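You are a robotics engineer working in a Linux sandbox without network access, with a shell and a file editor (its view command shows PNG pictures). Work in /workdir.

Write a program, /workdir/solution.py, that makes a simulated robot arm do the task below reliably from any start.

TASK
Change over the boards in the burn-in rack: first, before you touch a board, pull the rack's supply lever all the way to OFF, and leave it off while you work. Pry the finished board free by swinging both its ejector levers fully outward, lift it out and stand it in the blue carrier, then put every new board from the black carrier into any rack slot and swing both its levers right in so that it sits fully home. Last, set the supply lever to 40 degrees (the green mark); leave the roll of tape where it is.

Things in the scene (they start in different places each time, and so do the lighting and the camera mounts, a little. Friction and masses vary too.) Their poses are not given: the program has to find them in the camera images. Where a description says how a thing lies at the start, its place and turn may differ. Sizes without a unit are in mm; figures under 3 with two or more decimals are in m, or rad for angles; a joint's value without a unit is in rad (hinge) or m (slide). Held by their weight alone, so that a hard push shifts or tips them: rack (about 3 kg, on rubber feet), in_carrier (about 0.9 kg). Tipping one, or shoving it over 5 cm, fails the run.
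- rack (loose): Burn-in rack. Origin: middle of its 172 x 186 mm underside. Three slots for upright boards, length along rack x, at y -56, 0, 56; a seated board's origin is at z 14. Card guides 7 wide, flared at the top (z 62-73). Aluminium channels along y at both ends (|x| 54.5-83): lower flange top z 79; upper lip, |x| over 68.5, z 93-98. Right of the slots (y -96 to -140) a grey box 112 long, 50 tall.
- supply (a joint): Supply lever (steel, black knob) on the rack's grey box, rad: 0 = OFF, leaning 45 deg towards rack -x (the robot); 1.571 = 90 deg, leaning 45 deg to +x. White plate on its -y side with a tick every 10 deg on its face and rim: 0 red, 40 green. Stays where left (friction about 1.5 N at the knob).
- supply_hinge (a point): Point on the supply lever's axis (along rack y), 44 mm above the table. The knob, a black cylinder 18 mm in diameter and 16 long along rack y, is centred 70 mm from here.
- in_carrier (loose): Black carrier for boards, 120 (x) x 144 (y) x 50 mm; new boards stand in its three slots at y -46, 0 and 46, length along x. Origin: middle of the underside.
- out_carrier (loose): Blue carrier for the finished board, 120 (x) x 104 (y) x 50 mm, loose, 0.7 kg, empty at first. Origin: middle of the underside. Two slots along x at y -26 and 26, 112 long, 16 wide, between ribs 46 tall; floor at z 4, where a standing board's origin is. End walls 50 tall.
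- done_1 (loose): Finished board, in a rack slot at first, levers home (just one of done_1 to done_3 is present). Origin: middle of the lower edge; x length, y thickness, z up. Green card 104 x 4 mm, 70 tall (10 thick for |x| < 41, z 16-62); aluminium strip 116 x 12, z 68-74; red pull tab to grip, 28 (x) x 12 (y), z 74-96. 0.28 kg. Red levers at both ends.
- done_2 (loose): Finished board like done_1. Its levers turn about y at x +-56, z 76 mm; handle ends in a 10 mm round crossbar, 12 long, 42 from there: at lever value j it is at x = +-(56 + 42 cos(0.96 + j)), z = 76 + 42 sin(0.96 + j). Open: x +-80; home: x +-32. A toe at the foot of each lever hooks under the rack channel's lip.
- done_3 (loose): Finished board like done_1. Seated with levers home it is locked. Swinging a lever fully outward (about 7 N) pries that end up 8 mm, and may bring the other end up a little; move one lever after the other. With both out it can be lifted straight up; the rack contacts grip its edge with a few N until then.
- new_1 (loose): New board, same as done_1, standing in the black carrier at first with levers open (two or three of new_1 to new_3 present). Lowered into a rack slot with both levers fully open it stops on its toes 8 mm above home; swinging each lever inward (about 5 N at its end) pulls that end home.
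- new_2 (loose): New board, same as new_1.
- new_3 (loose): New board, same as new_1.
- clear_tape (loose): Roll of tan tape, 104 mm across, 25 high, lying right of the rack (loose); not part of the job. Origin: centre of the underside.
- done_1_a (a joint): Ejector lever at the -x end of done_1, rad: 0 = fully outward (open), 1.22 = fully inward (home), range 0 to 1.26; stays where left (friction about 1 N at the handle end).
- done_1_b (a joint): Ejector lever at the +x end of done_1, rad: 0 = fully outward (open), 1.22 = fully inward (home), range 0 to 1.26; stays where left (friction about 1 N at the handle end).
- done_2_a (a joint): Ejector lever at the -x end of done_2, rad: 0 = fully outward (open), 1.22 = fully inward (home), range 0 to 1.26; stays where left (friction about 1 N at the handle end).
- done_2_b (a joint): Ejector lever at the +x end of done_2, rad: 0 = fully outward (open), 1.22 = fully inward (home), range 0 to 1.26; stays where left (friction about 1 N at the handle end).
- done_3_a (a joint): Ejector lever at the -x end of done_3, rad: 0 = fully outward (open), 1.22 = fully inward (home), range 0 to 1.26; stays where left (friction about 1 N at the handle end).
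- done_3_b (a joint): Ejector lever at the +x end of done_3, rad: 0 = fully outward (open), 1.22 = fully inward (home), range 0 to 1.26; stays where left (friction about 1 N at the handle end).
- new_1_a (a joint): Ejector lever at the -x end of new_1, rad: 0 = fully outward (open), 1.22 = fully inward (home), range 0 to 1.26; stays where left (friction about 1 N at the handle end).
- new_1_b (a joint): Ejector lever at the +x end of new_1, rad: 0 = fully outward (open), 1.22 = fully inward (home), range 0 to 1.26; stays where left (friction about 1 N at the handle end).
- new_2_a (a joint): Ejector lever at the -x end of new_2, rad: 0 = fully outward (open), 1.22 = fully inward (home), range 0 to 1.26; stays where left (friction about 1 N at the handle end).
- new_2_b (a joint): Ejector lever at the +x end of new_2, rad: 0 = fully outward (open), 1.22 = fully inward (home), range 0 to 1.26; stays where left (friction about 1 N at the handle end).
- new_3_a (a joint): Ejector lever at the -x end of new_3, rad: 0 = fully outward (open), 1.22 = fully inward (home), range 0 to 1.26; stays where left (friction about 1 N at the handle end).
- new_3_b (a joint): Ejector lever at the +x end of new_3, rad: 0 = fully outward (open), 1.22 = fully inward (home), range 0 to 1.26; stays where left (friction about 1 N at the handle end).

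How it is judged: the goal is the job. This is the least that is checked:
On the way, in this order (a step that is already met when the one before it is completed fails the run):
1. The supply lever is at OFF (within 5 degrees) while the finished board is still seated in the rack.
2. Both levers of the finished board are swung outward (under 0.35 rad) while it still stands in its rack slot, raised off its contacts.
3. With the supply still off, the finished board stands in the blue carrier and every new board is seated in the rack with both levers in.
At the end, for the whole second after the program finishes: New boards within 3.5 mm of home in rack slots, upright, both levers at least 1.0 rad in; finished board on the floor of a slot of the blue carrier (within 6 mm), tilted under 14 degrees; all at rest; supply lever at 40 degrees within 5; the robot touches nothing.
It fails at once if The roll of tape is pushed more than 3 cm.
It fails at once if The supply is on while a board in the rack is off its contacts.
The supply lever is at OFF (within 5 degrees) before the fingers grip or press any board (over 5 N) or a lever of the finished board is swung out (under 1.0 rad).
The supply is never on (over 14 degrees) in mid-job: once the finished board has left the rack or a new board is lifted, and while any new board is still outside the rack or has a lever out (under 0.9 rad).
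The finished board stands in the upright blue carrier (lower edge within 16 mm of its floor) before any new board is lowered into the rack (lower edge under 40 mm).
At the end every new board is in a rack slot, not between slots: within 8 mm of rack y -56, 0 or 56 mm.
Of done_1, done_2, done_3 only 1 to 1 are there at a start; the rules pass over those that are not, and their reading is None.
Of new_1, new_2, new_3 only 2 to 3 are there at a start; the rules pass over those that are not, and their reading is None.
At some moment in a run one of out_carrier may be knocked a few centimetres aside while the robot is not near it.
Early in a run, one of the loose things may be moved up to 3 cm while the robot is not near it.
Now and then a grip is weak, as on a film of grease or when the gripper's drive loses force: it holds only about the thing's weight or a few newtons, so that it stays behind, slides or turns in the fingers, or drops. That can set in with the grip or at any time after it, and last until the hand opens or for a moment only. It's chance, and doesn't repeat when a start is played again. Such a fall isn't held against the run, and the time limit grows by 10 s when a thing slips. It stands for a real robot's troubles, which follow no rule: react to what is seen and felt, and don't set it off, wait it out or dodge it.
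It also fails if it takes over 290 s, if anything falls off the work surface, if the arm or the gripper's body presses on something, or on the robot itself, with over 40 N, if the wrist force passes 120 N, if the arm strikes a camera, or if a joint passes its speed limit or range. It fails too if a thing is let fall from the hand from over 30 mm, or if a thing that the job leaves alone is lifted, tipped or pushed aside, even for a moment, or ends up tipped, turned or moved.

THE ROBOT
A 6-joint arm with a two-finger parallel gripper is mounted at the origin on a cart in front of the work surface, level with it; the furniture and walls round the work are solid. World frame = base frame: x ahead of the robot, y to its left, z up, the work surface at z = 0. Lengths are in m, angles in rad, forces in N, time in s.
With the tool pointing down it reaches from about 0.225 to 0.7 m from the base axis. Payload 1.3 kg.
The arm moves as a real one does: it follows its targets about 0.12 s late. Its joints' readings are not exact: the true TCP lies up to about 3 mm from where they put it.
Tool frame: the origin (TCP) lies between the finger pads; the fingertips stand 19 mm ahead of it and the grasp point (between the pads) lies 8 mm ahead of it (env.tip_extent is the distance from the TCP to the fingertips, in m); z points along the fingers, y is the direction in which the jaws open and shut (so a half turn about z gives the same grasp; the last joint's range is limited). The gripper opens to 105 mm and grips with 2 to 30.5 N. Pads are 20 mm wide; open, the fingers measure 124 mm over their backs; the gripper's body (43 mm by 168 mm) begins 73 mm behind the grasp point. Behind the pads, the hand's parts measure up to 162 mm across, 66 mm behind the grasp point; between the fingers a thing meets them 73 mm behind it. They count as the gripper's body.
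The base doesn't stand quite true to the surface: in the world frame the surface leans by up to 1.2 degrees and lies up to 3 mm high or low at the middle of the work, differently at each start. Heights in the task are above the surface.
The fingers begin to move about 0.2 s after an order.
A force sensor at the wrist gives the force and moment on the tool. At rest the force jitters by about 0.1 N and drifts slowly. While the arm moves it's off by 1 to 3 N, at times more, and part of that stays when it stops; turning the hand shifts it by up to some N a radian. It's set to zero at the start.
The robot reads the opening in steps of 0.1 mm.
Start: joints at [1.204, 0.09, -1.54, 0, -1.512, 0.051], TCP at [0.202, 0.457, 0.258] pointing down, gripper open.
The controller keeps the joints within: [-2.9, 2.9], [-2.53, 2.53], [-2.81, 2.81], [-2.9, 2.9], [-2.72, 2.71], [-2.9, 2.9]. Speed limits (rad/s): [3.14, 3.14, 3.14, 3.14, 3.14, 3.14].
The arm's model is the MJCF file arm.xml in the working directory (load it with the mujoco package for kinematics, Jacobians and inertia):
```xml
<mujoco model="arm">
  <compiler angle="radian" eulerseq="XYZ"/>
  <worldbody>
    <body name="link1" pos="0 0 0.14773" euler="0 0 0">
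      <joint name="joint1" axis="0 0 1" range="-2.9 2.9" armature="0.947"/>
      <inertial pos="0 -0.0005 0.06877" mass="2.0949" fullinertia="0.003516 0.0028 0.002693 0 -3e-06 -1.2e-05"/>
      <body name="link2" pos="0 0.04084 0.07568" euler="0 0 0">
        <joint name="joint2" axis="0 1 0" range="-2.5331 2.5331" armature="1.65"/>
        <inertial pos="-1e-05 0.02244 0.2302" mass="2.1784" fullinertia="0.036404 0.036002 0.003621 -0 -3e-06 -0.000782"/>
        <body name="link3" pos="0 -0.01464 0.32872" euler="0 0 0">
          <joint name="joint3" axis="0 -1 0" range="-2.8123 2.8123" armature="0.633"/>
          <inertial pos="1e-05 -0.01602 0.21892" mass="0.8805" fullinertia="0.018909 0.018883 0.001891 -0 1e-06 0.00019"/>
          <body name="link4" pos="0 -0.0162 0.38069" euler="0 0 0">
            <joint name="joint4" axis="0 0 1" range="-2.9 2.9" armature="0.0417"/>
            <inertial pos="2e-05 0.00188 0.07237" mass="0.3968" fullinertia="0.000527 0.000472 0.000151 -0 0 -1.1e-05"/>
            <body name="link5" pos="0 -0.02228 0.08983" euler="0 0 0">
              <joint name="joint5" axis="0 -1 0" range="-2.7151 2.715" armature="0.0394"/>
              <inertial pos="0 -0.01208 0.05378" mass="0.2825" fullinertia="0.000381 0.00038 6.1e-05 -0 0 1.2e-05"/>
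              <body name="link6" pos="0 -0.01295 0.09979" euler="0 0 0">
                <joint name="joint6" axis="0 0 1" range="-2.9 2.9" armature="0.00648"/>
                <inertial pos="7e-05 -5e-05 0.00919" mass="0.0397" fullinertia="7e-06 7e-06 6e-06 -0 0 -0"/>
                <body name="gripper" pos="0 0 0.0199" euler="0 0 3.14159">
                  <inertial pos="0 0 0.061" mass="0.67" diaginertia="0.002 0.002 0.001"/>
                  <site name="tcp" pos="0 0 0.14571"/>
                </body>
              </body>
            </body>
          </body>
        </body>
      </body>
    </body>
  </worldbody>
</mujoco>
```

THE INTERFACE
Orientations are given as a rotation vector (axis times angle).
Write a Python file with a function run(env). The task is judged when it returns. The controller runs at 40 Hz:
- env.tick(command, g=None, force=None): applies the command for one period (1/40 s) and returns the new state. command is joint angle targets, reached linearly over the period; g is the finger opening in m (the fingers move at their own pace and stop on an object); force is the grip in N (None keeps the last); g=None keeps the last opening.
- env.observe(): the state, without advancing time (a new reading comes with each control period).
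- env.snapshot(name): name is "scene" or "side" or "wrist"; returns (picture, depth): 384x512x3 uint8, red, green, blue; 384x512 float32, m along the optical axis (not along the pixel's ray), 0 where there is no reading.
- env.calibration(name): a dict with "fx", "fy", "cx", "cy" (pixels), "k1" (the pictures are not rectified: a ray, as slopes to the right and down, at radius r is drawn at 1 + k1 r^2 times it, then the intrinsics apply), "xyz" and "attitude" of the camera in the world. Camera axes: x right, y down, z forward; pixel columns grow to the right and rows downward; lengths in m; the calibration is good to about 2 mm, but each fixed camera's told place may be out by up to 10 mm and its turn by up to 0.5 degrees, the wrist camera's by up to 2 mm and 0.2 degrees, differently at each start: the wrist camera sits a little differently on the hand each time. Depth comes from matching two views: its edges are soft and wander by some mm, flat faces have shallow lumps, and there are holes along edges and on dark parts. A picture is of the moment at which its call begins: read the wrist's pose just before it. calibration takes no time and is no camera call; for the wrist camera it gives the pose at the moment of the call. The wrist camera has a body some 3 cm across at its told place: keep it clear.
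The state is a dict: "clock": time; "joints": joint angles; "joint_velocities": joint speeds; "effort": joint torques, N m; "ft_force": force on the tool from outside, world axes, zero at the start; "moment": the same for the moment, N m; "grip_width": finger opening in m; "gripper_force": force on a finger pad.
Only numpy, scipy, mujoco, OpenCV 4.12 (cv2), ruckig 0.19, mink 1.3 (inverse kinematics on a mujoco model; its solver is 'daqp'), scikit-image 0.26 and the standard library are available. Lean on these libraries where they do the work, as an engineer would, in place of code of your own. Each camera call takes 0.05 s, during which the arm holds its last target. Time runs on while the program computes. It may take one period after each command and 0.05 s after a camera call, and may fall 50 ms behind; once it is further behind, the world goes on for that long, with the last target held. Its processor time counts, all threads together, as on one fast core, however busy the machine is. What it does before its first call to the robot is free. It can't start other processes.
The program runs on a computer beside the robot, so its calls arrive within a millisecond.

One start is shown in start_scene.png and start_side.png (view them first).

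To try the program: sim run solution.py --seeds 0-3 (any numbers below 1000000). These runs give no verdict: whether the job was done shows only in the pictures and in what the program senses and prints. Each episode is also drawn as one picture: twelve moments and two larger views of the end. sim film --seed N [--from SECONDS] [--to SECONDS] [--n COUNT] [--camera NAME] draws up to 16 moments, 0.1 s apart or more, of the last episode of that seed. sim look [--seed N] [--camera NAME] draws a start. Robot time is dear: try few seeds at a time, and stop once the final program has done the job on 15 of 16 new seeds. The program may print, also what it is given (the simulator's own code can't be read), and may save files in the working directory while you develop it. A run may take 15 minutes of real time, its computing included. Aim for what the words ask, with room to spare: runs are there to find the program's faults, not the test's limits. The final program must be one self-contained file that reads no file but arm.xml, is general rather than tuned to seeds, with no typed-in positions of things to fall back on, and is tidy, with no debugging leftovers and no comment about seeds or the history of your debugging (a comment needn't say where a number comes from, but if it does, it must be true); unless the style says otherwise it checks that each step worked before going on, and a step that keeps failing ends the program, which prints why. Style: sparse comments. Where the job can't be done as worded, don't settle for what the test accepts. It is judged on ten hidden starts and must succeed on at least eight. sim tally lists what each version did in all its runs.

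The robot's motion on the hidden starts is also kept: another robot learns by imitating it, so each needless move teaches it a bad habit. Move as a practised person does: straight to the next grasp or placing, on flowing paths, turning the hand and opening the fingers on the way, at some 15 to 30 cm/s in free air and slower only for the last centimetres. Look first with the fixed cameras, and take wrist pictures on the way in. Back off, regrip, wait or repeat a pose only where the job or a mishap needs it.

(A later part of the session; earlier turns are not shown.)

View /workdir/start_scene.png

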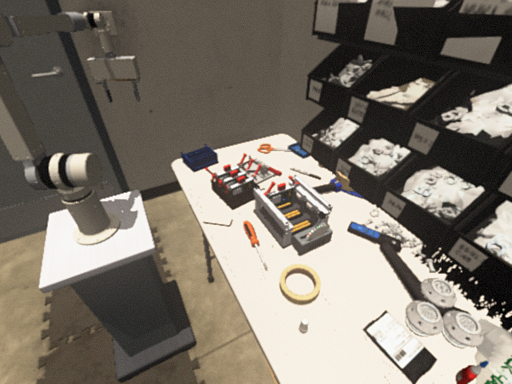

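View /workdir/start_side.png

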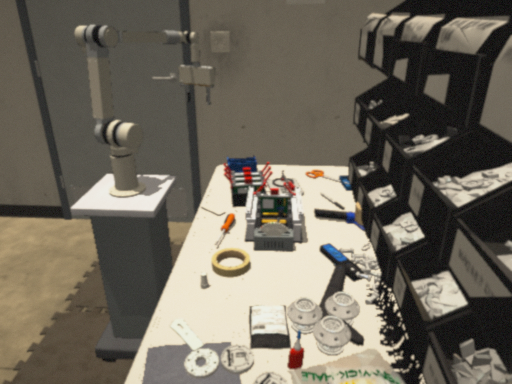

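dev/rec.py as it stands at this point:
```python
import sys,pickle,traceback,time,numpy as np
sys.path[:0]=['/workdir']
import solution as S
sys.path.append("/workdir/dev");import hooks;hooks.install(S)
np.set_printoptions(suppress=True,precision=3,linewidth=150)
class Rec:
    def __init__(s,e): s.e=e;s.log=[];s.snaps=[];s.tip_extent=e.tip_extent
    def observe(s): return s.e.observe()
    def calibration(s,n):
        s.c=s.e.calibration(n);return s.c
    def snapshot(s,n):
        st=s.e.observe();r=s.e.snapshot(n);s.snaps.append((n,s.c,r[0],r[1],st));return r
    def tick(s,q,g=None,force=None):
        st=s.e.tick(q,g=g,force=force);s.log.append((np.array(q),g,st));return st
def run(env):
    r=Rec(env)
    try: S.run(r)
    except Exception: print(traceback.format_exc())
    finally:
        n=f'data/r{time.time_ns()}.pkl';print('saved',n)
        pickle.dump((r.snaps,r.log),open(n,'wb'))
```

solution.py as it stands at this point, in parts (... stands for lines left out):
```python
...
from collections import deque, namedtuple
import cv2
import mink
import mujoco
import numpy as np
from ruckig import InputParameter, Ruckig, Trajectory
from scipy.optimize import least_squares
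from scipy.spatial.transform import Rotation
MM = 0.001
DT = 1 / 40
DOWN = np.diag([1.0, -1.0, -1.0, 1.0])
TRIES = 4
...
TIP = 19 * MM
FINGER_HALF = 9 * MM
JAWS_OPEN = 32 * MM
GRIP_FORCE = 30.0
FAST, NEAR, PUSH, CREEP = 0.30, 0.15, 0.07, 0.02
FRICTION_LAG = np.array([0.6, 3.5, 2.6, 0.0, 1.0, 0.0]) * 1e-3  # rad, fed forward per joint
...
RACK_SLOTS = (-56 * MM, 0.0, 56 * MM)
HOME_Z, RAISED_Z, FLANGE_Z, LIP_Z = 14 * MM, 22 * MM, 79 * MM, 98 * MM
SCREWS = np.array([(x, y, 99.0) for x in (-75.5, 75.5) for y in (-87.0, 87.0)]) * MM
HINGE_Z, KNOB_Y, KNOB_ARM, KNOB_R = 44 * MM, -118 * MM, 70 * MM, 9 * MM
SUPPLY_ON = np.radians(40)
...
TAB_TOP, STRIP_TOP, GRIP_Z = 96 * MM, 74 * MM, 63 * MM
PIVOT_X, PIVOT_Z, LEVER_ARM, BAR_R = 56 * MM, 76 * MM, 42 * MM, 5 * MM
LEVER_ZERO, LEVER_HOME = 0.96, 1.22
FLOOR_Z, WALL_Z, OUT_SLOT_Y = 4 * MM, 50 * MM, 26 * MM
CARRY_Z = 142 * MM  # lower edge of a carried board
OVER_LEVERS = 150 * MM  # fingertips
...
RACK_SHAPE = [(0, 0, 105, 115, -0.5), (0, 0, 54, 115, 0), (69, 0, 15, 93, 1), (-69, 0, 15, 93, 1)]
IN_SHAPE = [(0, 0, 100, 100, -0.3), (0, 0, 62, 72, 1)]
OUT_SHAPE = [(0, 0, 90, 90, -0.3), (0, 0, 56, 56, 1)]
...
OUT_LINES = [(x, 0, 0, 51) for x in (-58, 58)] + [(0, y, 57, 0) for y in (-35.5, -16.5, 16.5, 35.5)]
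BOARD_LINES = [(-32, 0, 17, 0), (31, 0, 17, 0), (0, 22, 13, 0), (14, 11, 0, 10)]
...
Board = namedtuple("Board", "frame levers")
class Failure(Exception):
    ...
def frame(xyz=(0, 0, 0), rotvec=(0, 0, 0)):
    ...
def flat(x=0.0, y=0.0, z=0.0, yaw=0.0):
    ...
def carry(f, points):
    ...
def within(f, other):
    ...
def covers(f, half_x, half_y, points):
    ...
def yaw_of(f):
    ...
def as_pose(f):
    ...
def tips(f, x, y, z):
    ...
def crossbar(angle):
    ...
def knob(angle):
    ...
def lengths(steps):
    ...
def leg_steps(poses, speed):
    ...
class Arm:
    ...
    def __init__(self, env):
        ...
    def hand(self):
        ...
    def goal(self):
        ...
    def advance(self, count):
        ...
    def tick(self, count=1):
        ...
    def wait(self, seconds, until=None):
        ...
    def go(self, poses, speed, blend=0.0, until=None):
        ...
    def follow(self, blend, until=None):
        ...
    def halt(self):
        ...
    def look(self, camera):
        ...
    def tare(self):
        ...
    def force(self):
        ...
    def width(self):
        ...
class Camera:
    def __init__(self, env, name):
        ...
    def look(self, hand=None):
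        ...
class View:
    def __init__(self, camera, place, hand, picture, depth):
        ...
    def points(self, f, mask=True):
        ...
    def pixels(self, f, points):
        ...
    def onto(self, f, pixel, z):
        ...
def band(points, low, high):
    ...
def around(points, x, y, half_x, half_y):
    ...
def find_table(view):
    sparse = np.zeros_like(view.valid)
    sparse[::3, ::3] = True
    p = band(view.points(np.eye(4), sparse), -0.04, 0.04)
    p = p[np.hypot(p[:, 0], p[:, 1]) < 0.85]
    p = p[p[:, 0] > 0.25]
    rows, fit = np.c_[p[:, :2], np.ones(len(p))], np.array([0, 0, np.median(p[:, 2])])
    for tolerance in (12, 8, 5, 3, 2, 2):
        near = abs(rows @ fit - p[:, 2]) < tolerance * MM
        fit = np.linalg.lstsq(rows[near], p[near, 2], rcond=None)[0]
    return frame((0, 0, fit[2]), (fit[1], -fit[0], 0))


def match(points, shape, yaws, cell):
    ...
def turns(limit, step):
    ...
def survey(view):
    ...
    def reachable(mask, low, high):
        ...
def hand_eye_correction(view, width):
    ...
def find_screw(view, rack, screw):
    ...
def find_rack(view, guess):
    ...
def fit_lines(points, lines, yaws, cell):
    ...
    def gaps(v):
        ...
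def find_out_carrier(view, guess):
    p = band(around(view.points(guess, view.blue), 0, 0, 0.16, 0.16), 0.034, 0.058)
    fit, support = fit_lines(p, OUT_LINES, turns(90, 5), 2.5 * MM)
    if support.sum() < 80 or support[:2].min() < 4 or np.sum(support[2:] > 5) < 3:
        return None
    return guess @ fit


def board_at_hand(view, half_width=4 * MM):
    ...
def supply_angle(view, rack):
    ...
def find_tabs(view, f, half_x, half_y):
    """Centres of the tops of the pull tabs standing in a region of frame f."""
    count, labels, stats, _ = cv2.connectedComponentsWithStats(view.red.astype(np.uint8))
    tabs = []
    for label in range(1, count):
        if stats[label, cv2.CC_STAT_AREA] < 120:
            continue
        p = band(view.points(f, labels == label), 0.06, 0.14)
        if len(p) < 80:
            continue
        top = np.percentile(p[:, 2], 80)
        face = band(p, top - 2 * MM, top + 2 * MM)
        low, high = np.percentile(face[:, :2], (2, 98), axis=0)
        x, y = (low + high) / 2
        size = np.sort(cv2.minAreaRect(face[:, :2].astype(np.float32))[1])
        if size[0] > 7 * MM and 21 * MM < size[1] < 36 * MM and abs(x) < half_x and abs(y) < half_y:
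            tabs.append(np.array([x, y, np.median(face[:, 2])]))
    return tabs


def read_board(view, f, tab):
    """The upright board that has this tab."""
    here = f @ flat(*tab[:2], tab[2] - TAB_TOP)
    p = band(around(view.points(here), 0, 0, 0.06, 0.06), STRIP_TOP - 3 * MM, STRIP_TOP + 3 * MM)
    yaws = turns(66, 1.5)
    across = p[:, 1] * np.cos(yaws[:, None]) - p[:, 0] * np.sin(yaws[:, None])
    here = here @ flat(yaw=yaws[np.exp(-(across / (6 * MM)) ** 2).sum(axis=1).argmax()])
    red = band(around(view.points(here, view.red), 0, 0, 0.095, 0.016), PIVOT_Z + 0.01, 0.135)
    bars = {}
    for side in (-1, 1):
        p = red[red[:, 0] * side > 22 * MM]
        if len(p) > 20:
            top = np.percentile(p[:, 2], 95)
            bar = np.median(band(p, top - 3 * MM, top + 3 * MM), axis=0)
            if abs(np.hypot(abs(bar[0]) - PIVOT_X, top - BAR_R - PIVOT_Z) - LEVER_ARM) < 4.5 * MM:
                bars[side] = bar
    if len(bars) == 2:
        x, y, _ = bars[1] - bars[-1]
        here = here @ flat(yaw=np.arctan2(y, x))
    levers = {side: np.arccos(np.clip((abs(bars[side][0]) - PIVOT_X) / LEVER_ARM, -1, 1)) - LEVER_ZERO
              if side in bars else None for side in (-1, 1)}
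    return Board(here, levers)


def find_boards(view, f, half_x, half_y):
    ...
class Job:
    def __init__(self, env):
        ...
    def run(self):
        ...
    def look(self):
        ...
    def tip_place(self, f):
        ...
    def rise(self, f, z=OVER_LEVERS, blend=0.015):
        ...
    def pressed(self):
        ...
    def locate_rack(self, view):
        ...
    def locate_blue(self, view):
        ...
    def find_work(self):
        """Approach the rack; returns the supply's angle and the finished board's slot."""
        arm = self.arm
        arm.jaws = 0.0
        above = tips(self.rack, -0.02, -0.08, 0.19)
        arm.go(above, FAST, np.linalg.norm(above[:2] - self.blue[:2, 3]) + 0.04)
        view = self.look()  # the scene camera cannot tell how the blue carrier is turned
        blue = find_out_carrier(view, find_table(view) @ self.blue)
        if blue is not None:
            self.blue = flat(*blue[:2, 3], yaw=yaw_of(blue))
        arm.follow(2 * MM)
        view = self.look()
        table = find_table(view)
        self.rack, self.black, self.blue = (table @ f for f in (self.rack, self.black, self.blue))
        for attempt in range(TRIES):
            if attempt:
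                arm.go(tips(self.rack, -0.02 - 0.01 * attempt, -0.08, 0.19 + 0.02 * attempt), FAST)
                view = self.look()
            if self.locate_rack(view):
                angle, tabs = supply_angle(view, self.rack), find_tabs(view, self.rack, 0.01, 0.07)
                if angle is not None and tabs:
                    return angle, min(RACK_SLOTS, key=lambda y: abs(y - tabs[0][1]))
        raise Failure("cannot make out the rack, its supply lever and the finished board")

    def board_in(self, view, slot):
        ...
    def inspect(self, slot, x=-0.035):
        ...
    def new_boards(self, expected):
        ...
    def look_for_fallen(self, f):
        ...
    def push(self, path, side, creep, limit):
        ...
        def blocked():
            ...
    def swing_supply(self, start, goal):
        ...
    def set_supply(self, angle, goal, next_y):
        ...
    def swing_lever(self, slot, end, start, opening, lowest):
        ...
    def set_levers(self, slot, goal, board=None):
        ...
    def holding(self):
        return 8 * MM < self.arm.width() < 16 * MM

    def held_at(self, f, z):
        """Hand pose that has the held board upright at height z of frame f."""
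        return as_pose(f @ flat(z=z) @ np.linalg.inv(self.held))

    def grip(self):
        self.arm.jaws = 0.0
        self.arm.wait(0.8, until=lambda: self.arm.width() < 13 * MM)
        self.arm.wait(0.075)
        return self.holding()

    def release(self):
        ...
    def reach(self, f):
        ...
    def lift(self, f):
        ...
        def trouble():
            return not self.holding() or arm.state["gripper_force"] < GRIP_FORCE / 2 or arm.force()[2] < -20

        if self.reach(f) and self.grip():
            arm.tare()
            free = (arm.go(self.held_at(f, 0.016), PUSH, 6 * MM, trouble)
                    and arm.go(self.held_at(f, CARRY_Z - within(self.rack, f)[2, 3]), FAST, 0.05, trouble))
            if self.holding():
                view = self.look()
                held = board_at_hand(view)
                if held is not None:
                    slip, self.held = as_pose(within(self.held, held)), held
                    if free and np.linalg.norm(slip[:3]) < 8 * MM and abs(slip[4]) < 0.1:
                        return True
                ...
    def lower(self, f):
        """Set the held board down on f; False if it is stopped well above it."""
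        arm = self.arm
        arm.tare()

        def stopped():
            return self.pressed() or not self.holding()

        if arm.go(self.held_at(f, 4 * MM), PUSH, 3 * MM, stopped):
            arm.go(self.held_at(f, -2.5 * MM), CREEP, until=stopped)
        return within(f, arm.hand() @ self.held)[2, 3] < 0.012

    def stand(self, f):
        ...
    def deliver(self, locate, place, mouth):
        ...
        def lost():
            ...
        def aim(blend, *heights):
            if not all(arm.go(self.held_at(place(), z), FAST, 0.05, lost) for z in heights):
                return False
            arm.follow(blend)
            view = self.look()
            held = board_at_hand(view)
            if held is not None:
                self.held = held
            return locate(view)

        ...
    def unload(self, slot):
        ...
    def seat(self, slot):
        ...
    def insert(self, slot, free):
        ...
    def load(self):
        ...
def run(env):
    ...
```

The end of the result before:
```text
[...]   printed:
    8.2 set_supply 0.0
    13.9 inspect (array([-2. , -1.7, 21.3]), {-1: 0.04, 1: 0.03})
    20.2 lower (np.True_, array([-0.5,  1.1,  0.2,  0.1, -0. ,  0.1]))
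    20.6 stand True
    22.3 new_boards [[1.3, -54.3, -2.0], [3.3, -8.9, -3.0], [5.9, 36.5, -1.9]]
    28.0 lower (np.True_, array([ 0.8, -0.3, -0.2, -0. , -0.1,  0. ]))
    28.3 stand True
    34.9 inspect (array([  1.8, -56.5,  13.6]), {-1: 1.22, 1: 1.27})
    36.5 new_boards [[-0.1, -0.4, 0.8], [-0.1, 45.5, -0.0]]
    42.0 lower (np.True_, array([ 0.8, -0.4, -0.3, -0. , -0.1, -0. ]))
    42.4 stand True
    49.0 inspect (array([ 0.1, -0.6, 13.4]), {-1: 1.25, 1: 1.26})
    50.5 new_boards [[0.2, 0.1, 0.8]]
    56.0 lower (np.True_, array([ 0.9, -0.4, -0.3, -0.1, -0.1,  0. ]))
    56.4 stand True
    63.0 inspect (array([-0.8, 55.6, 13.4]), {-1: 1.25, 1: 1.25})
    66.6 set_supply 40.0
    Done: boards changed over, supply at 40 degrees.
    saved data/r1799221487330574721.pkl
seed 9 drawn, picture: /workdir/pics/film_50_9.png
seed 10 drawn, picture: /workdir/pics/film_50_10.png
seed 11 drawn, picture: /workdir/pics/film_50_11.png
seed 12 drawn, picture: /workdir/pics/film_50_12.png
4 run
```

```bash
cd /workdir; python - <<'E'
s=open('solution.py').read()
def rep(a,b):
    global s
    assert s.count(a)==1,(a,s.count(a))
    s=s.replace(a,b)
rep('np.percentile(p[:, 2], 80)','np.percentile(p[:, 2], 80, method="lower")')
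rep('np.percentile(p[:, 2], 95)','np.percentile(p[:, 2], 95, method="lower")')
rep('''    return guess @ fit
''','''    table = band(around(view.points(guess @ fit, SPARSE & ~view.blue), 0, 0, 0.1, 0.1), -8 * MM, 8 * MM)
    return guess @ fit @ flat(z=np.median(table[:, 2]) if len(table) > 50 else 0.0)
''')
rep('''    sparse = np.zeros_like(view.valid)
    sparse[::3, ::3] = True
    p = band(view.points(np.eye(4), sparse), -0.04, 0.04)
    p = p[np.hypot(p[:, 0], p[:, 1]) < 0.85]
    p = p[p[:, 0] > 0.25]
''','''    p = band(view.points(np.eye(4), SPARSE), -0.04, 0.04)
    p = p[(np.hypot(p[:, 0], p[:, 1]) < 0.85) & (p[:, 0] > 0.25)]
''')
rep('TRIES = 4\n','TRIES = 4\nSPARSE = (np.mgrid[:384, :512] % 3 == 0).all(axis=0)\n')
open('solution.py','w').write(s)
E
cat > dev/inject.py <<'E'
import sys; sys.path[:0]=['/workdir','/workdir/dev']
import rec,numpy as np,traceback,pickle,time
S=rec.S
# (kind, height above the slot floor, ticks open) for each successive lowering
plan=[(0.045,12),(0.055,12),(0.02,8),(0.09,12)]
orig=S.Job.lower;st={'n':0,'left':0,'arm':None}
def lower(self,f):
    if st['n']<len(plan): st['arm']=(self,f,*plan[st['n']]);st['n']+=1
    return orig(self,f)
S.Job.lower=lower
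class Inj(rec.Rec):
    def tick(s,q,g=None,force=None):
        if st['arm']:
            j,f,h,n=st['arm']
            if S.within(f,j.arm.hand()@j.held)[2,3]<h+.02: st['left']=n;st['arm']=None;print('inject',h)
        if st['left']>0: st['left']-=1;g=0.0145
        return super().tick(q,g,force)
def run(env):
    r=Inj(env)
    try: S.run(r)
    except Exception: print(traceback.format_exc())
    finally: pickle.dump((r.snaps,r.log),open(f'data/i{time.time_ns()}.pkl','wb'))
E
sim run dev/inject.py --seeds 10
```

```text
seed 10: ran (70.46 s, 0.06 s of it while the program computed)
  peaks (forces smoothed over 0.04 s; joint_speed as a share of its limit): {'wrist_N': 21.97, 'joint_speed': 0.63}
  printed:
    8.3 set_supply -0.2
    14.0 inspect (array([-1.8, 54.8, 21. ]), {-1: 0.03, 1: 0.07})
    inject 0.045
    19.2 lower (np.False_, array([ 0.1,  3.2, 26.6,  0.4, -0.1,  0. ]))
    The board did not enter its slot: aiming again.
    inject 0.055
    21.2 lower (np.False_, array([ 0.6, -1.4, 23.7, -0.3, -0.1, -0.1]))
    The board left the fingers: looking where it is.
    23.9 new_boards [[10.5, -59.9, 4.3], [7.4, -14.7, 4.5], [4.7, 30.4, 4.1]]
    inject 0.02
    29.2 lower (np.True_, array([ 1.1, -0.7,  9.1, -0.1, -0.1,  0. ]))
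    29.6 stand True
    36.1 inspect (array([  1.7, -55.1,  13.3]), {-1: 1.23, 1: 1.26})
    37.6 new_boards [[-0.1, -0.8, -0.3], [1.0, 44.5, 4.9]]
    inject 0.09
    42.3 lower (np.False_, array([-1.2,  0.3, 33.7,  0.1,  0.3,  0. ]))
    The board left the fingers: looking where it is.
    44.8 stand True
    51.4 inspect (array([ 1.7,  0.8, 13.3]), {-1: 1.24, 1: 1.25})
    52.9 new_boards [[0.9, 0.5, -5.4]]
    58.3 lower (np.True_, array([ 0.4, -0.3, -1.1, -0. , -0. , -0. ]))
    58.6 stand True
    65.2 inspect (array([ 1.6, 55.9, 13.2]), {-1: 1.23, 1: 1.25})
    68.8 set_supply 39.8
    Done: boards changed over, supply at 40 degrees.
seed 10 drawn, picture: /workdir/pics/film_51_10.png
1 run
```

```bash
cd /workdir; python - <<'E'
s=open('solution.py').read()
def rep(a,b):
    global s
    assert s.count(a)==1,(a,s.count(a))
    s=s.replace(a,b)
rep('''        return within(f, arm.hand() @ self.held)[2, 3] < 0.012
''','''
        def down():
            return within(f, arm.hand() @ self.held)[2, 3] < 0.012

        if not down() and self.holding():
            self.update_held(self.look())
        return down()
''')
rep('''            held = board_at_hand(view)
            if held is not None:
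                self.held = held
            return locate(view)
''','''            self.update_held(view)
            return locate(view)
''')
rep('''                view = self.look()
                held = board_at_hand(view)
                if held is not None:
                    slip, self.held = as_pose(within(self.held, held)), held
                    if free and np.linalg.norm(slip[:3]) < 8 * MM and abs(slip[4]) < 0.1:
                        return True
''','''                view, gripped = self.look(), self.held
                if self.update_held(view) and free:
                    slip = as_pose(within(gripped, self.held))
                    if np.linalg.norm(slip[:3]) < 8 * MM and abs(slip[4]) < 0.1:
                        return True
''')
rep('''    def grip(self):''','''    def update_held(self, view):
        held = board_at_hand(view)
        if held is not None:
            self.held = held
        return held is not None

    def grip(self):''')
open('solution.py','w').write(s)
E
cat solution.py | sed -n 1,420p; sim run solution.py --seeds 100-107
```

```text
"""Change over the boards of a burn-in rack.

Frames are 4x4 matrices. A hand pose is six numbers: the TCP's place, and a rotation vector
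that is zero when the tool points down with its jaws along y.
"""
from collections import deque, namedtuple

import cv2
import mink
import mujoco
import numpy as np
from ruckig import InputParameter, Ruckig, Trajectory
from scipy.optimize import least_squares
from scipy.spatial.transform import Rotation

MM = 0.001
DT = 1 / 40
DOWN = np.diag([1.0, -1.0, -1.0, 1.0])
TRIES = 4
SPARSE = (np.mgrid[:384, :512] % 3 == 0).all(axis=0)

# Hand
TIP = 19 * MM
FINGER_HALF = 9 * MM
JAWS_OPEN = 32 * MM
GRIP_FORCE = 30.0
FAST, NEAR, PUSH, CREEP = 0.30, 0.15, 0.07, 0.02
FRICTION_LAG = np.array([0.6, 3.5, 2.6, 0.0, 1.0, 0.0]) * 1e-3  # rad, fed forward per joint

# Rack
RACK_SLOTS = (-56 * MM, 0.0, 56 * MM)
HOME_Z, RAISED_Z, FLANGE_Z, LIP_Z = 14 * MM, 22 * MM, 79 * MM, 98 * MM
SCREWS = np.array([(x, y, 99.0) for x in (-75.5, 75.5) for y in (-87.0, 87.0)]) * MM
HINGE_Z, KNOB_Y, KNOB_ARM, KNOB_R = 44 * MM, -118 * MM, 70 * MM, 9 * MM
SUPPLY_ON = np.radians(40)

# Boards and carriers
TAB_TOP, STRIP_TOP, GRIP_Z = 96 * MM, 74 * MM, 63 * MM
PIVOT_X, PIVOT_Z, LEVER_ARM, BAR_R = 56 * MM, 76 * MM, 42 * MM, 5 * MM
LEVER_ZERO, LEVER_HOME = 0.96, 1.22
FLOOR_Z, WALL_Z, OUT_SLOT_Y = 4 * MM, 50 * MM, 26 * MM
CARRY_Z = 142 * MM  # lower edge of a carried board
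OVER_LEVERS = 150 * MM  # fingertips

# Outlines seen from above: (centre x, centre y, half length, half width, weight), in mm.
RACK_SHAPE = [(0, 0, 105, 115, -0.5), (0, 0, 54, 115, 0), (69, 0, 15, 93, 1), (-69, 0, 15, 93, 1)]
IN_SHAPE = [(0, 0, 100, 100, -0.3), (0, 0, 62, 72, 1)]
OUT_SHAPE = [(0, 0, 90, 90, -0.3), (0, 0, 56, 56, 1)]
# Lines, as (centre, centre, half extent, half extent) in mm: the blue carrier's walls and ribs
# from above, and a board's strip and tab from the side.
OUT_LINES = [(x, 0, 0, 51) for x in (-58, 58)] + [(0, y, 57, 0) for y in (-35.5, -16.5, 16.5, 35.5)]
BOARD_LINES = [(-32, 0, 17, 0), (31, 0, 17, 0), (0, 22, 13, 0), (14, 11, 0, 10)]

# levers: the angle at each end (-1, +1) of the board, None where hidden.
Board = namedtuple("Board", "frame levers")


class Failure(Exception):
    pass


# ---------------------------------------------------------------- geometry

def frame(xyz=(0, 0, 0), rotvec=(0, 0, 0)):
    f = np.eye(4)
    f[:3, :3] = Rotation.from_rotvec(rotvec).as_matrix()
    f[:3, 3] = xyz
    return f


def flat(x=0.0, y=0.0, z=0.0, yaw=0.0):
    return frame((x, y, z), (0, 0, yaw))


def carry(f, points):
    return points @ f[:3, :3].T + f[:3, 3]


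def within(f, other):
    return np.linalg.inv(f) @ other


def covers(f, half_x, half_y, points):
    return np.all(abs(carry(np.linalg.inv(f), points)[..., :2]) < (half_x, half_y), axis=-1)


def yaw_of(f):
    return np.arctan2(f[1, 0], f[0, 0])


def as_pose(f):
    return np.r_[f[:3, 3], Rotation.from_matrix(f[:3, :3]).as_rotvec()]


def tips(f, x, y, z):
    """Hand pose square to frame f, with the fingertips at (x, y, z) in it."""
    return as_pose(f @ flat(x, y, z + TIP))


def crossbar(angle):
    """Distance of a lever's crossbar from the board's middle, and its height on the board."""
    return (PIVOT_X + LEVER_ARM * np.cos(LEVER_ZERO + angle),
            PIVOT_Z + LEVER_ARM * np.sin(LEVER_ZERO + angle))


def knob(angle):
    return KNOB_ARM * np.sin(angle - np.pi / 4), HINGE_Z + KNOB_ARM * np.cos(angle - np.pi / 4)


# ---------------------------------------------------------------- motion

def lengths(steps):
    """Sizes of pose increments, a radian of turn counting as 0.2 m."""
    return np.maximum(np.linalg.norm(steps[:, :3], axis=1), 0.2 * np.linalg.norm(steps[:, 3:], axis=1))


def leg_steps(poses, speed):
    """Pose increments, one per tick, along a path from rest to rest, and the distance done."""
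    along = np.r_[0, np.cumsum(lengths(np.diff(poses, axis=0)) + 1e-7)]
    limits, timing = InputParameter(1), Trajectory(1)
    limits.current_position, limits.target_position = [0.0], [along[-1]]
    limits.max_velocity, limits.max_acceleration, limits.max_jerk = [speed], [0.9], [7.0]
    Ruckig(1).calculate(limits, timing)
    times = np.linspace(0, timing.duration, int(timing.duration / DT) + 2)
    done = np.array([timing.at_time(t)[0][0] for t in times])
    return np.diff([np.interp(done, along, c) for c in poses.T]).T, done[1:]


class Arm:
    """Legs of motion overlap: go() returns with its blend distance still to run."""

    def __init__(self, env):
        self.env = env
        model = mujoco.MjModel.from_xml_path("arm.xml")
        self.command, self.sensed = mink.Configuration(model), mink.Configuration(model)
        self.task = mink.FrameTask("tcp", "site", position_cost=1.0, orientation_cost=0.3)
        self.state = env.observe()
        self.command.update(self.state["joints"])
        self.target = as_pose(self.hand())
        self.pending, self.blend = np.zeros((0, 6)), 0.0
        self.forces, self.zero = deque([self.state["ft_force"]], maxlen=8), np.zeros(3)
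        self.jaws = None

    def hand(self):
        """The hand's frame as the joints read, with z pointing away from the fingertips."""
        self.sensed.update(self.env.observe()["joints"])
        return self.sensed.get_transform_frame_to_world("tcp", "site").as_matrix() @ DOWN

    def goal(self):
        return self.target + self.pending.sum(axis=0)

    def advance(self, count):
        self.target = self.target + self.pending[:count].sum(axis=0)
        self.pending = self.pending[count:]

    def tick(self, count=1):
        self.advance(count)
        before = self.command.q
        self.task.set_target(mink.SE3.from_matrix(frame(self.target[:3], self.target[3:]) @ DOWN))
        for _ in range(2):
            velocity = mink.solve_ik(self.command, [self.task], DT, "daqp", damping=1e-6)
            self.command.integrate_inplace(velocity, DT)
        lead = FRICTION_LAG * np.tanh((self.command.q - before) / DT / 0.015)
        self.state = self.env.tick(self.command.q + lead, g=self.jaws, force=GRIP_FORCE)
        self.forces.append(self.state["ft_force"])

    def wait(self, seconds, until=None):
        for _ in range(len(self.pending) + round(seconds / DT)):
            self.tick()
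            if until and until():
                return

    def go(self, poses, speed, blend=0.0, until=None):
        """Move through the poses. Stops and returns False as soon as until() holds."""
        steps, done = leg_steps(np.vstack([self.goal(), poses]), speed)
        delay = max(len(self.pending) - np.sum(done < self.blend), 0)
        steps = np.vstack([np.zeros((delay, 6)), steps])
        steps[:len(self.pending)] += self.pending
        self.pending = steps
        return self.follow(blend, until)

    def follow(self, blend, until=None):
        self.blend = blend
        while lengths(self.pending).sum() > blend:
            self.tick()
            if until and until():
                self.halt()
                return False
        return True

    def halt(self):
        """Brake along the path; at low speed, stop where the hand is."""
        step = self.pending[:1].sum(axis=0)
        if np.linalg.norm(step[:3]) > 1.15 * NEAR * DT:
            self.pending = np.linspace(1, 0, 8)[1:, None] * step
        else:
            self.pending = np.tile((as_pose(self.hand()) - self.target) / 2, (2, 1))
        self.wait(0)

    def look(self, camera):
        """Take a picture in passing: the target is set ahead over the two ticks it takes."""
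        self.tick(2)
        view = camera.look(self.hand())
        self.advance(1)
        return view

    def tare(self):
        self.zero = np.mean(self.forces, axis=0)

    def force(self):
        return (self.forces[-1] + self.forces[-2]) / 2 - self.zero

    def width(self):
        return self.state["grip_width"]


# ---------------------------------------------------------------- vision

class Camera:
    def __init__(self, env, name):
        self.env, self.name = env, name
        c = env.calibration(name)
        self.matrix = np.array([[c["fx"], 0, c["cx"]], [0, c["fy"], c["cy"]], [0, 0, 1]])
        self.lens = np.array([c["k1"], 0, 0, 0])
        pixels = np.mgrid[:512, :384].T.reshape(-1, 1, 2).astype(np.float32)
        slopes = cv2.undistortPoints(pixels, self.matrix, self.lens).reshape(384, 512, 2)
        self.rays = np.dstack([slopes, np.ones((384, 512), np.float32)])
        self.correction = np.eye(4)

    def look(self, hand=None):
        c = self.env.calibration(self.name)
        place = frame(c["xyz"], c["attitude"]) @ self.correction
        return View(self, place, hand, *self.env.snapshot(self.name))


class View:
    def __init__(self, camera, place, hand, picture, depth):
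        self.camera, self.place, self.hand = camera, place, hand
        self.cloud = camera.rays * depth[..., None]
        self.valid = depth > 0
        r, g, b = cv2.split(picture.astype(np.float32))
        self.grey = (r + g + b) / 3
        self.red = (r > 1.8 * g) & (r > 1.8 * b) & (r > 35)
        self.blue = (b > 1.35 * r) & (b > 1.15 * g) & (b > r + 12)

    def points(self, f, mask=True):
        """The depth points under mask, in frame f."""
        chosen = self.cloud.reshape(-1, 3).take(np.flatnonzero(self.valid & mask), axis=0)
        return carry(within(f, self.place).astype(np.float32), chosen)

    def pixels(self, f, points):
        p = carry(within(self.place, f), points)
        return cv2.projectPoints(p, np.zeros(3), np.zeros(3), self.camera.matrix, self.camera.lens)[0][:, 0]

    def onto(self, f, pixel, z):
        """Where a pixel's ray meets the plane at height z of frame f."""
        slope = cv2.undistortPoints(np.float64([[pixel]]), self.camera.matrix, self.camera.lens)[0, 0]
        eye = within(f, self.place)
        ray = eye[:3, :3] @ np.r_[slope, 1]
        return eye[:3, 3] + ray * (z - eye[2, 3]) / ray[2]


def band(points, low, high):
    return points.compress((points[:, 2] > low) & (points[:, 2] < high), axis=0)


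def around(points, x, y, half_x, half_y):
    return points.compress((abs(points[:, 0] - x) < half_x) & (abs(points[:, 1] - y) < half_y), axis=0)


def find_table(view):
    p = band(view.points(np.eye(4), SPARSE), -0.04, 0.04)
    p = p[(np.hypot(p[:, 0], p[:, 1]) < 0.85) & (p[:, 0] > 0.25)]
    rows, fit = np.c_[p[:, :2], np.ones(len(p))], np.array([0, 0, np.median(p[:, 2])])
    for tolerance in (12, 8, 5, 3, 2, 2):
        near = abs(rows @ fit - p[:, 2]) < tolerance * MM
        fit = np.linalg.lstsq(rows[near], p[near, 2], rcond=None)[0]
    return frame((0, 0, fit[2]), (fit[1], -fit[0], 0))


def match(points, shape, yaws, cell):
    """Planar frame at which the shape covers the points best."""
    if len(points) < 20:
        return None
    outline = np.abs(shape)
    nu, nv = ((outline[:, :2] + outline[:, 2:4]).max(axis=0) * MM / cell).astype(int)
    u, v = np.mgrid[-nu:nu + 1, -nv:nv + 1] * cell / MM
    kernel = np.zeros(u.shape, np.float32)
    for x, y, a, b, weight in shape:
        kernel[(abs(u - x) <= a) & (abs(v - y) <= b)] = weight
    best, found, points = -np.inf, None, points[::len(points) // 4000 + 1]
    for yaw in yaws:
        turn = flat(yaw=yaw)
        cells = np.rint(points[:, :2] @ turn[:2, :2] / cell).astype(int)
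        corner = cells.min(axis=0)
        grid = np.zeros(cells.max(axis=0) - corner + 1, np.float32)
        grid[tuple((cells - corner).T)] = 1
        score = cv2.filter2D(grid, -1, kernel, borderType=cv2.BORDER_CONSTANT)
        peak = np.unravel_index(score.argmax(), score.shape)
        if score[peak] > best:
            best, found = score[peak], turn @ flat(*(corner + peak) * cell)
    return found


def turns(limit, step):
    return np.radians(np.arange(-limit, limit + 0.1, step))


def survey(view):
    """Rough frames of the rack, the black carrier and the blue carrier."""
    table = find_table(view)

    def reachable(mask, low, high):
        p = band(view.points(table, mask), low, high)
        return p[(np.hypot(p[:, 0], p[:, 1]) < 0.8) & (p[:, 0] > 0.2)]

    rack = match(reachable(~view.red, 0.065, 0.11), RACK_SHAPE, turns(40, 4), 5 * MM)
    blue = match(reachable(view.blue, 0.018, 0.065), OUT_SHAPE, [0.0], 5 * MM)
    if rack is None or blue is None:
        raise Failure("the scene camera does not show the rack and the blue carrier")
    p = reachable(~view.blue, 0.035, 0.12)
    taken = covers(rack @ flat(y=-0.025), 0.11, 0.14, p) | covers(blue, 0.065, 0.06, p)
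    black = match(p[~taken], IN_SHAPE, turns(18, 6), 6 * MM)
    if black is None:
        raise Failure("the scene camera does not show the black carrier")
    return [flat(*f[:2, 3], yaw=yaw_of(f)) for f in (rack, black, blue)]


def hand_eye_correction(view, width):
    """Shift of the wrist camera that puts the open fingers where they are known to be."""
    x, y, z = view.points(view.hand).T
    beside = abs(y) - width / 2
    pads = (abs(beside) < 4.5 * MM) & (abs(x) < 5 * MM) & (z > -5 * MM) & (z < 22 * MM)
    edges = (beside > 2 * MM) & (beside < 9 * MM) & (abs(x - FINGER_HALF) < 4 * MM) & (abs(z - 0.02) < 0.025)
    parts = x[edges], y[pads & (y < 0)], y[pads & (y > 0)]
    if min(map(len, parts)) < 30:
        return np.eye(4)
    edge, right, left = map(np.median, parts)
    seen = edge - FINGER_HALF, (right + left) / 2, 0
    return frame(-within(view.place, view.hand)[:3, :3] @ seen)


def find_screw(view, rack, screw):
    """Centre, in the rack's frame, of the dark screw head near its expected place."""
    centre, edge = view.pixels(rack, np.array([screw, screw + (0, 3.5 * MM, 0)]))
    radius = np.linalg.norm(edge - centre)
    reach = int(3 * radius)
    u, v = np.rint(centre).astype(int)
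    if not (reach <= u < 512 - reach and reach <= v < 384 - reach):
        return None
    patch = np.log(view.grey[v - reach:v + reach + 1, u - reach:u + reach + 1] + 5)
    disc = cv2.getStructuringElement(cv2.MORPH_ELLIPSE, (2 * int(1.3 * radius) + 1,) * 2)
    dark = cv2.morphologyEx(patch, cv2.MORPH_BLACKHAT, disc)
    rows, columns = np.mgrid[-reach:reach + 1, -reach:reach + 1]
    blurred = cv2.GaussianBlur(dark, (0, 0), radius / 2) * (np.hypot(rows, columns) < 1.7 * radius)
    peak = blurred.argmax()
    if blurred.flat[peak] < 0.4:
        return None
    near = np.hypot(rows - rows.flat[peak], columns - columns.flat[peak]) < 1.3 * radius
    weight = np.clip(dark - 0.5 * blurred.flat[peak], 0, None) * near
    pixel = u + np.average(columns, weights=weight), v + np.average(rows, weights=weight)
    head = np.zeros_like(view.valid)
    head[v - reach:v + reach + 1, u - reach:u + reach + 1] = near
    heights = view.points(rack, head)[:, 2]
    if len(heights) < 3 or abs(np.median(heights) - screw[2]) > 8 * MM:
        return None
    return view.onto(rack, pixel, screw[2])


def find_rack(view, guess):
    """The rack's frame from its channels, refined on the screws at their ends."""
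    p = band(around(view.points(guess, ~view.red), 0, 0, 0.14, 0.15), 0.072, 0.106)
    rough = match(p, RACK_SHAPE, turns(9, 1.5), 2.5 * MM)
    if rough is None:
        return None
    p = carry(np.linalg.inv(rough), p)
    lips = band(p[(abs(abs(p[:, 0]) - 76 * MM) < 5 * MM) & (abs(p[:, 1]) < 0.08)], 0.089, 0.106)
    if len(lips) < 50:
        return None
    rack = guess @ rough @ flat(z=np.median(lips[:, 2]) - LIP_Z)
    pairs = [(s, seen) for s in SCREWS if (seen := find_screw(view, rack, s)) is not None]
    while len(pairs) >= 2:
        model, seen = np.array(pairs).transpose(1, 0, 2)
        yaw = Rotation.align_vectors(np.r_[seen - seen.mean(0), [[0, 0, 1]]],
                                     np.r_[model - model.mean(0), [[0, 0, 1]]])[0].as_rotvec()[2]
        fit = flat(*(seen - carry(flat(yaw=yaw), model)).mean(0), yaw=yaw)
        errors = np.linalg.norm(carry(fit, model) - seen, axis=1)
        if errors.max() < 1.5 * MM:
            return rack @ fit
        pairs.pop(errors.argmax())
    return None


def fit_lines(points, lines, yaws, cell):
    """Planar frame that lays the lines on the points, and how many points lie on each line."""
    width = 1.2 * cell / MM
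    rough = match(points, [(x, y, a + width, b + width, 1) for x, y, a, b in lines], yaws, cell)
    if rough is None:
        return None, np.zeros(len(lines))
    p, lines = carry(np.linalg.inv(rough), points)[:, :2], np.array(lines) * MM

    def gaps(v):
        q = (p - v[:2]) @ flat(yaw=v[2])[:2, :2]
        return np.hypot(*(np.maximum(abs(q[:, i, None] - lines[:, i]) - lines[:, 2 + i], 0) for i in (0, 1)))

    p = p[gaps(np.zeros(3)).min(axis=1) < 3 * cell]
    p = p[::len(p) // 600 + 1]
    v = least_squares(lambda v: gaps(v).min(axis=1), np.zeros(3), loss="cauchy", f_scale=cell,
                      x_scale=(1, 1, 15), max_nfev=8).x
    return rough @ flat(*v[:2], yaw=v[2]), np.sum(gaps(v) < cell, axis=0)


def find_out_carrier(view, guess):
    p = band(around(view.points(guess, view.blue), 0, 0, 0.16, 0.16), 0.034, 0.058)
    fit, support = fit_lines(p, OUT_LINES, turns(90, 5), 2.5 * MM)
    if support.sum() < 80 or support[:2].min() < 4 or np.sum(support[2:] > 5) < 3:
        return None
    table = band(around(view.points(guess @ fit, SPARSE & ~view.blue), 0, 0, 0.1, 0.1), -8 * MM, 8 * MM)
    return guess @ fit @ flat(z=np.median(table[:, 2]) if len(table) > 50 else 0.0)

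seed 100: ran (52.8 s)
  peaks (forces smoothed over 0.04 s; joint_speed as a share of its limit): {'wrist_N': 11.76, 'joint_speed': 0.59}
  printed:
    Done: boards changed over, supply at 40 degrees.
seed 101: ran (67.08 s)
  peaks (forces smoothed over 0.04 s; joint_speed as a share of its limit): {'wrist_N': 13.99, 'joint_speed': 0.55}
  printed:
    Done: boards changed over, supply at 40 degrees.
seed 102: ran (67.83 s)
  peaks (forces smoothed over 0.04 s; joint_speed as a share of its limit): {'wrist_N': 13.57, 'joint_speed': 0.6}
  printed:
    Done: boards changed over, supply at 40 degrees.
seed 103: ran (66.68 s)
  peaks (forces smoothed over 0.04 s; joint_speed as a share of its limit): {'wrist_N': 12.02, 'joint_speed': 0.47}
  printed:
    Done: boards changed over, supply at 40 degrees.
seed 104: ran (54.15 s)
  peaks (forces smoothed over 0.04 s; joint_speed as a share of its limit): {'wrist_N': 10.7, 'joint_speed': 0.51}
  printed:
    Done: boards changed over, supply at 40 degrees.
seed 105: ran (66.7 s)
  peaks (forces smoothed over 0.04 s; joint_speed as a share of its limit): {'wrist_N': 11.95, 'joint_speed': 0.34}
  printed:
    Done: boards changed over, supply at 40 degrees.
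seed 106: ran (66.68 s)
  peaks (forces smoothed over 0.04 s; joint_speed as a share of its limit): {'wrist_N': 12.41, 'joint_speed': 0.4}
  printed:
    Done: boards changed over, supply at 40 degrees.
seed 107: ran (51.98 s)
  peaks (forces smoothed over 0.04 s; joint_speed as a share of its limit): {'wrist_N': 11.84, 'joint_speed': 0.3}
  printed:
    Done: boards changed over, supply at 40 degrees.
seed 100 drawn, picture: /workdir/pics/film_59_100.png
seed 101 drawn, picture: /workdir/pics/film_59_101.png
seed 102 drawn, picture: /workdir/pics/film_59_102.png
seed 103 drawn, picture: /workdir/pics/film_59_103.png
seed 104 drawn, picture: /workdir/pics/film_59_104.png
seed 105 drawn, picture: /workdir/pics/film_59_105.png
seed 106 drawn, picture: /workdir/pics/film_59_106.png
seed 107 drawn, picture: /workdir/pics/film_59_107.png
8 run
```

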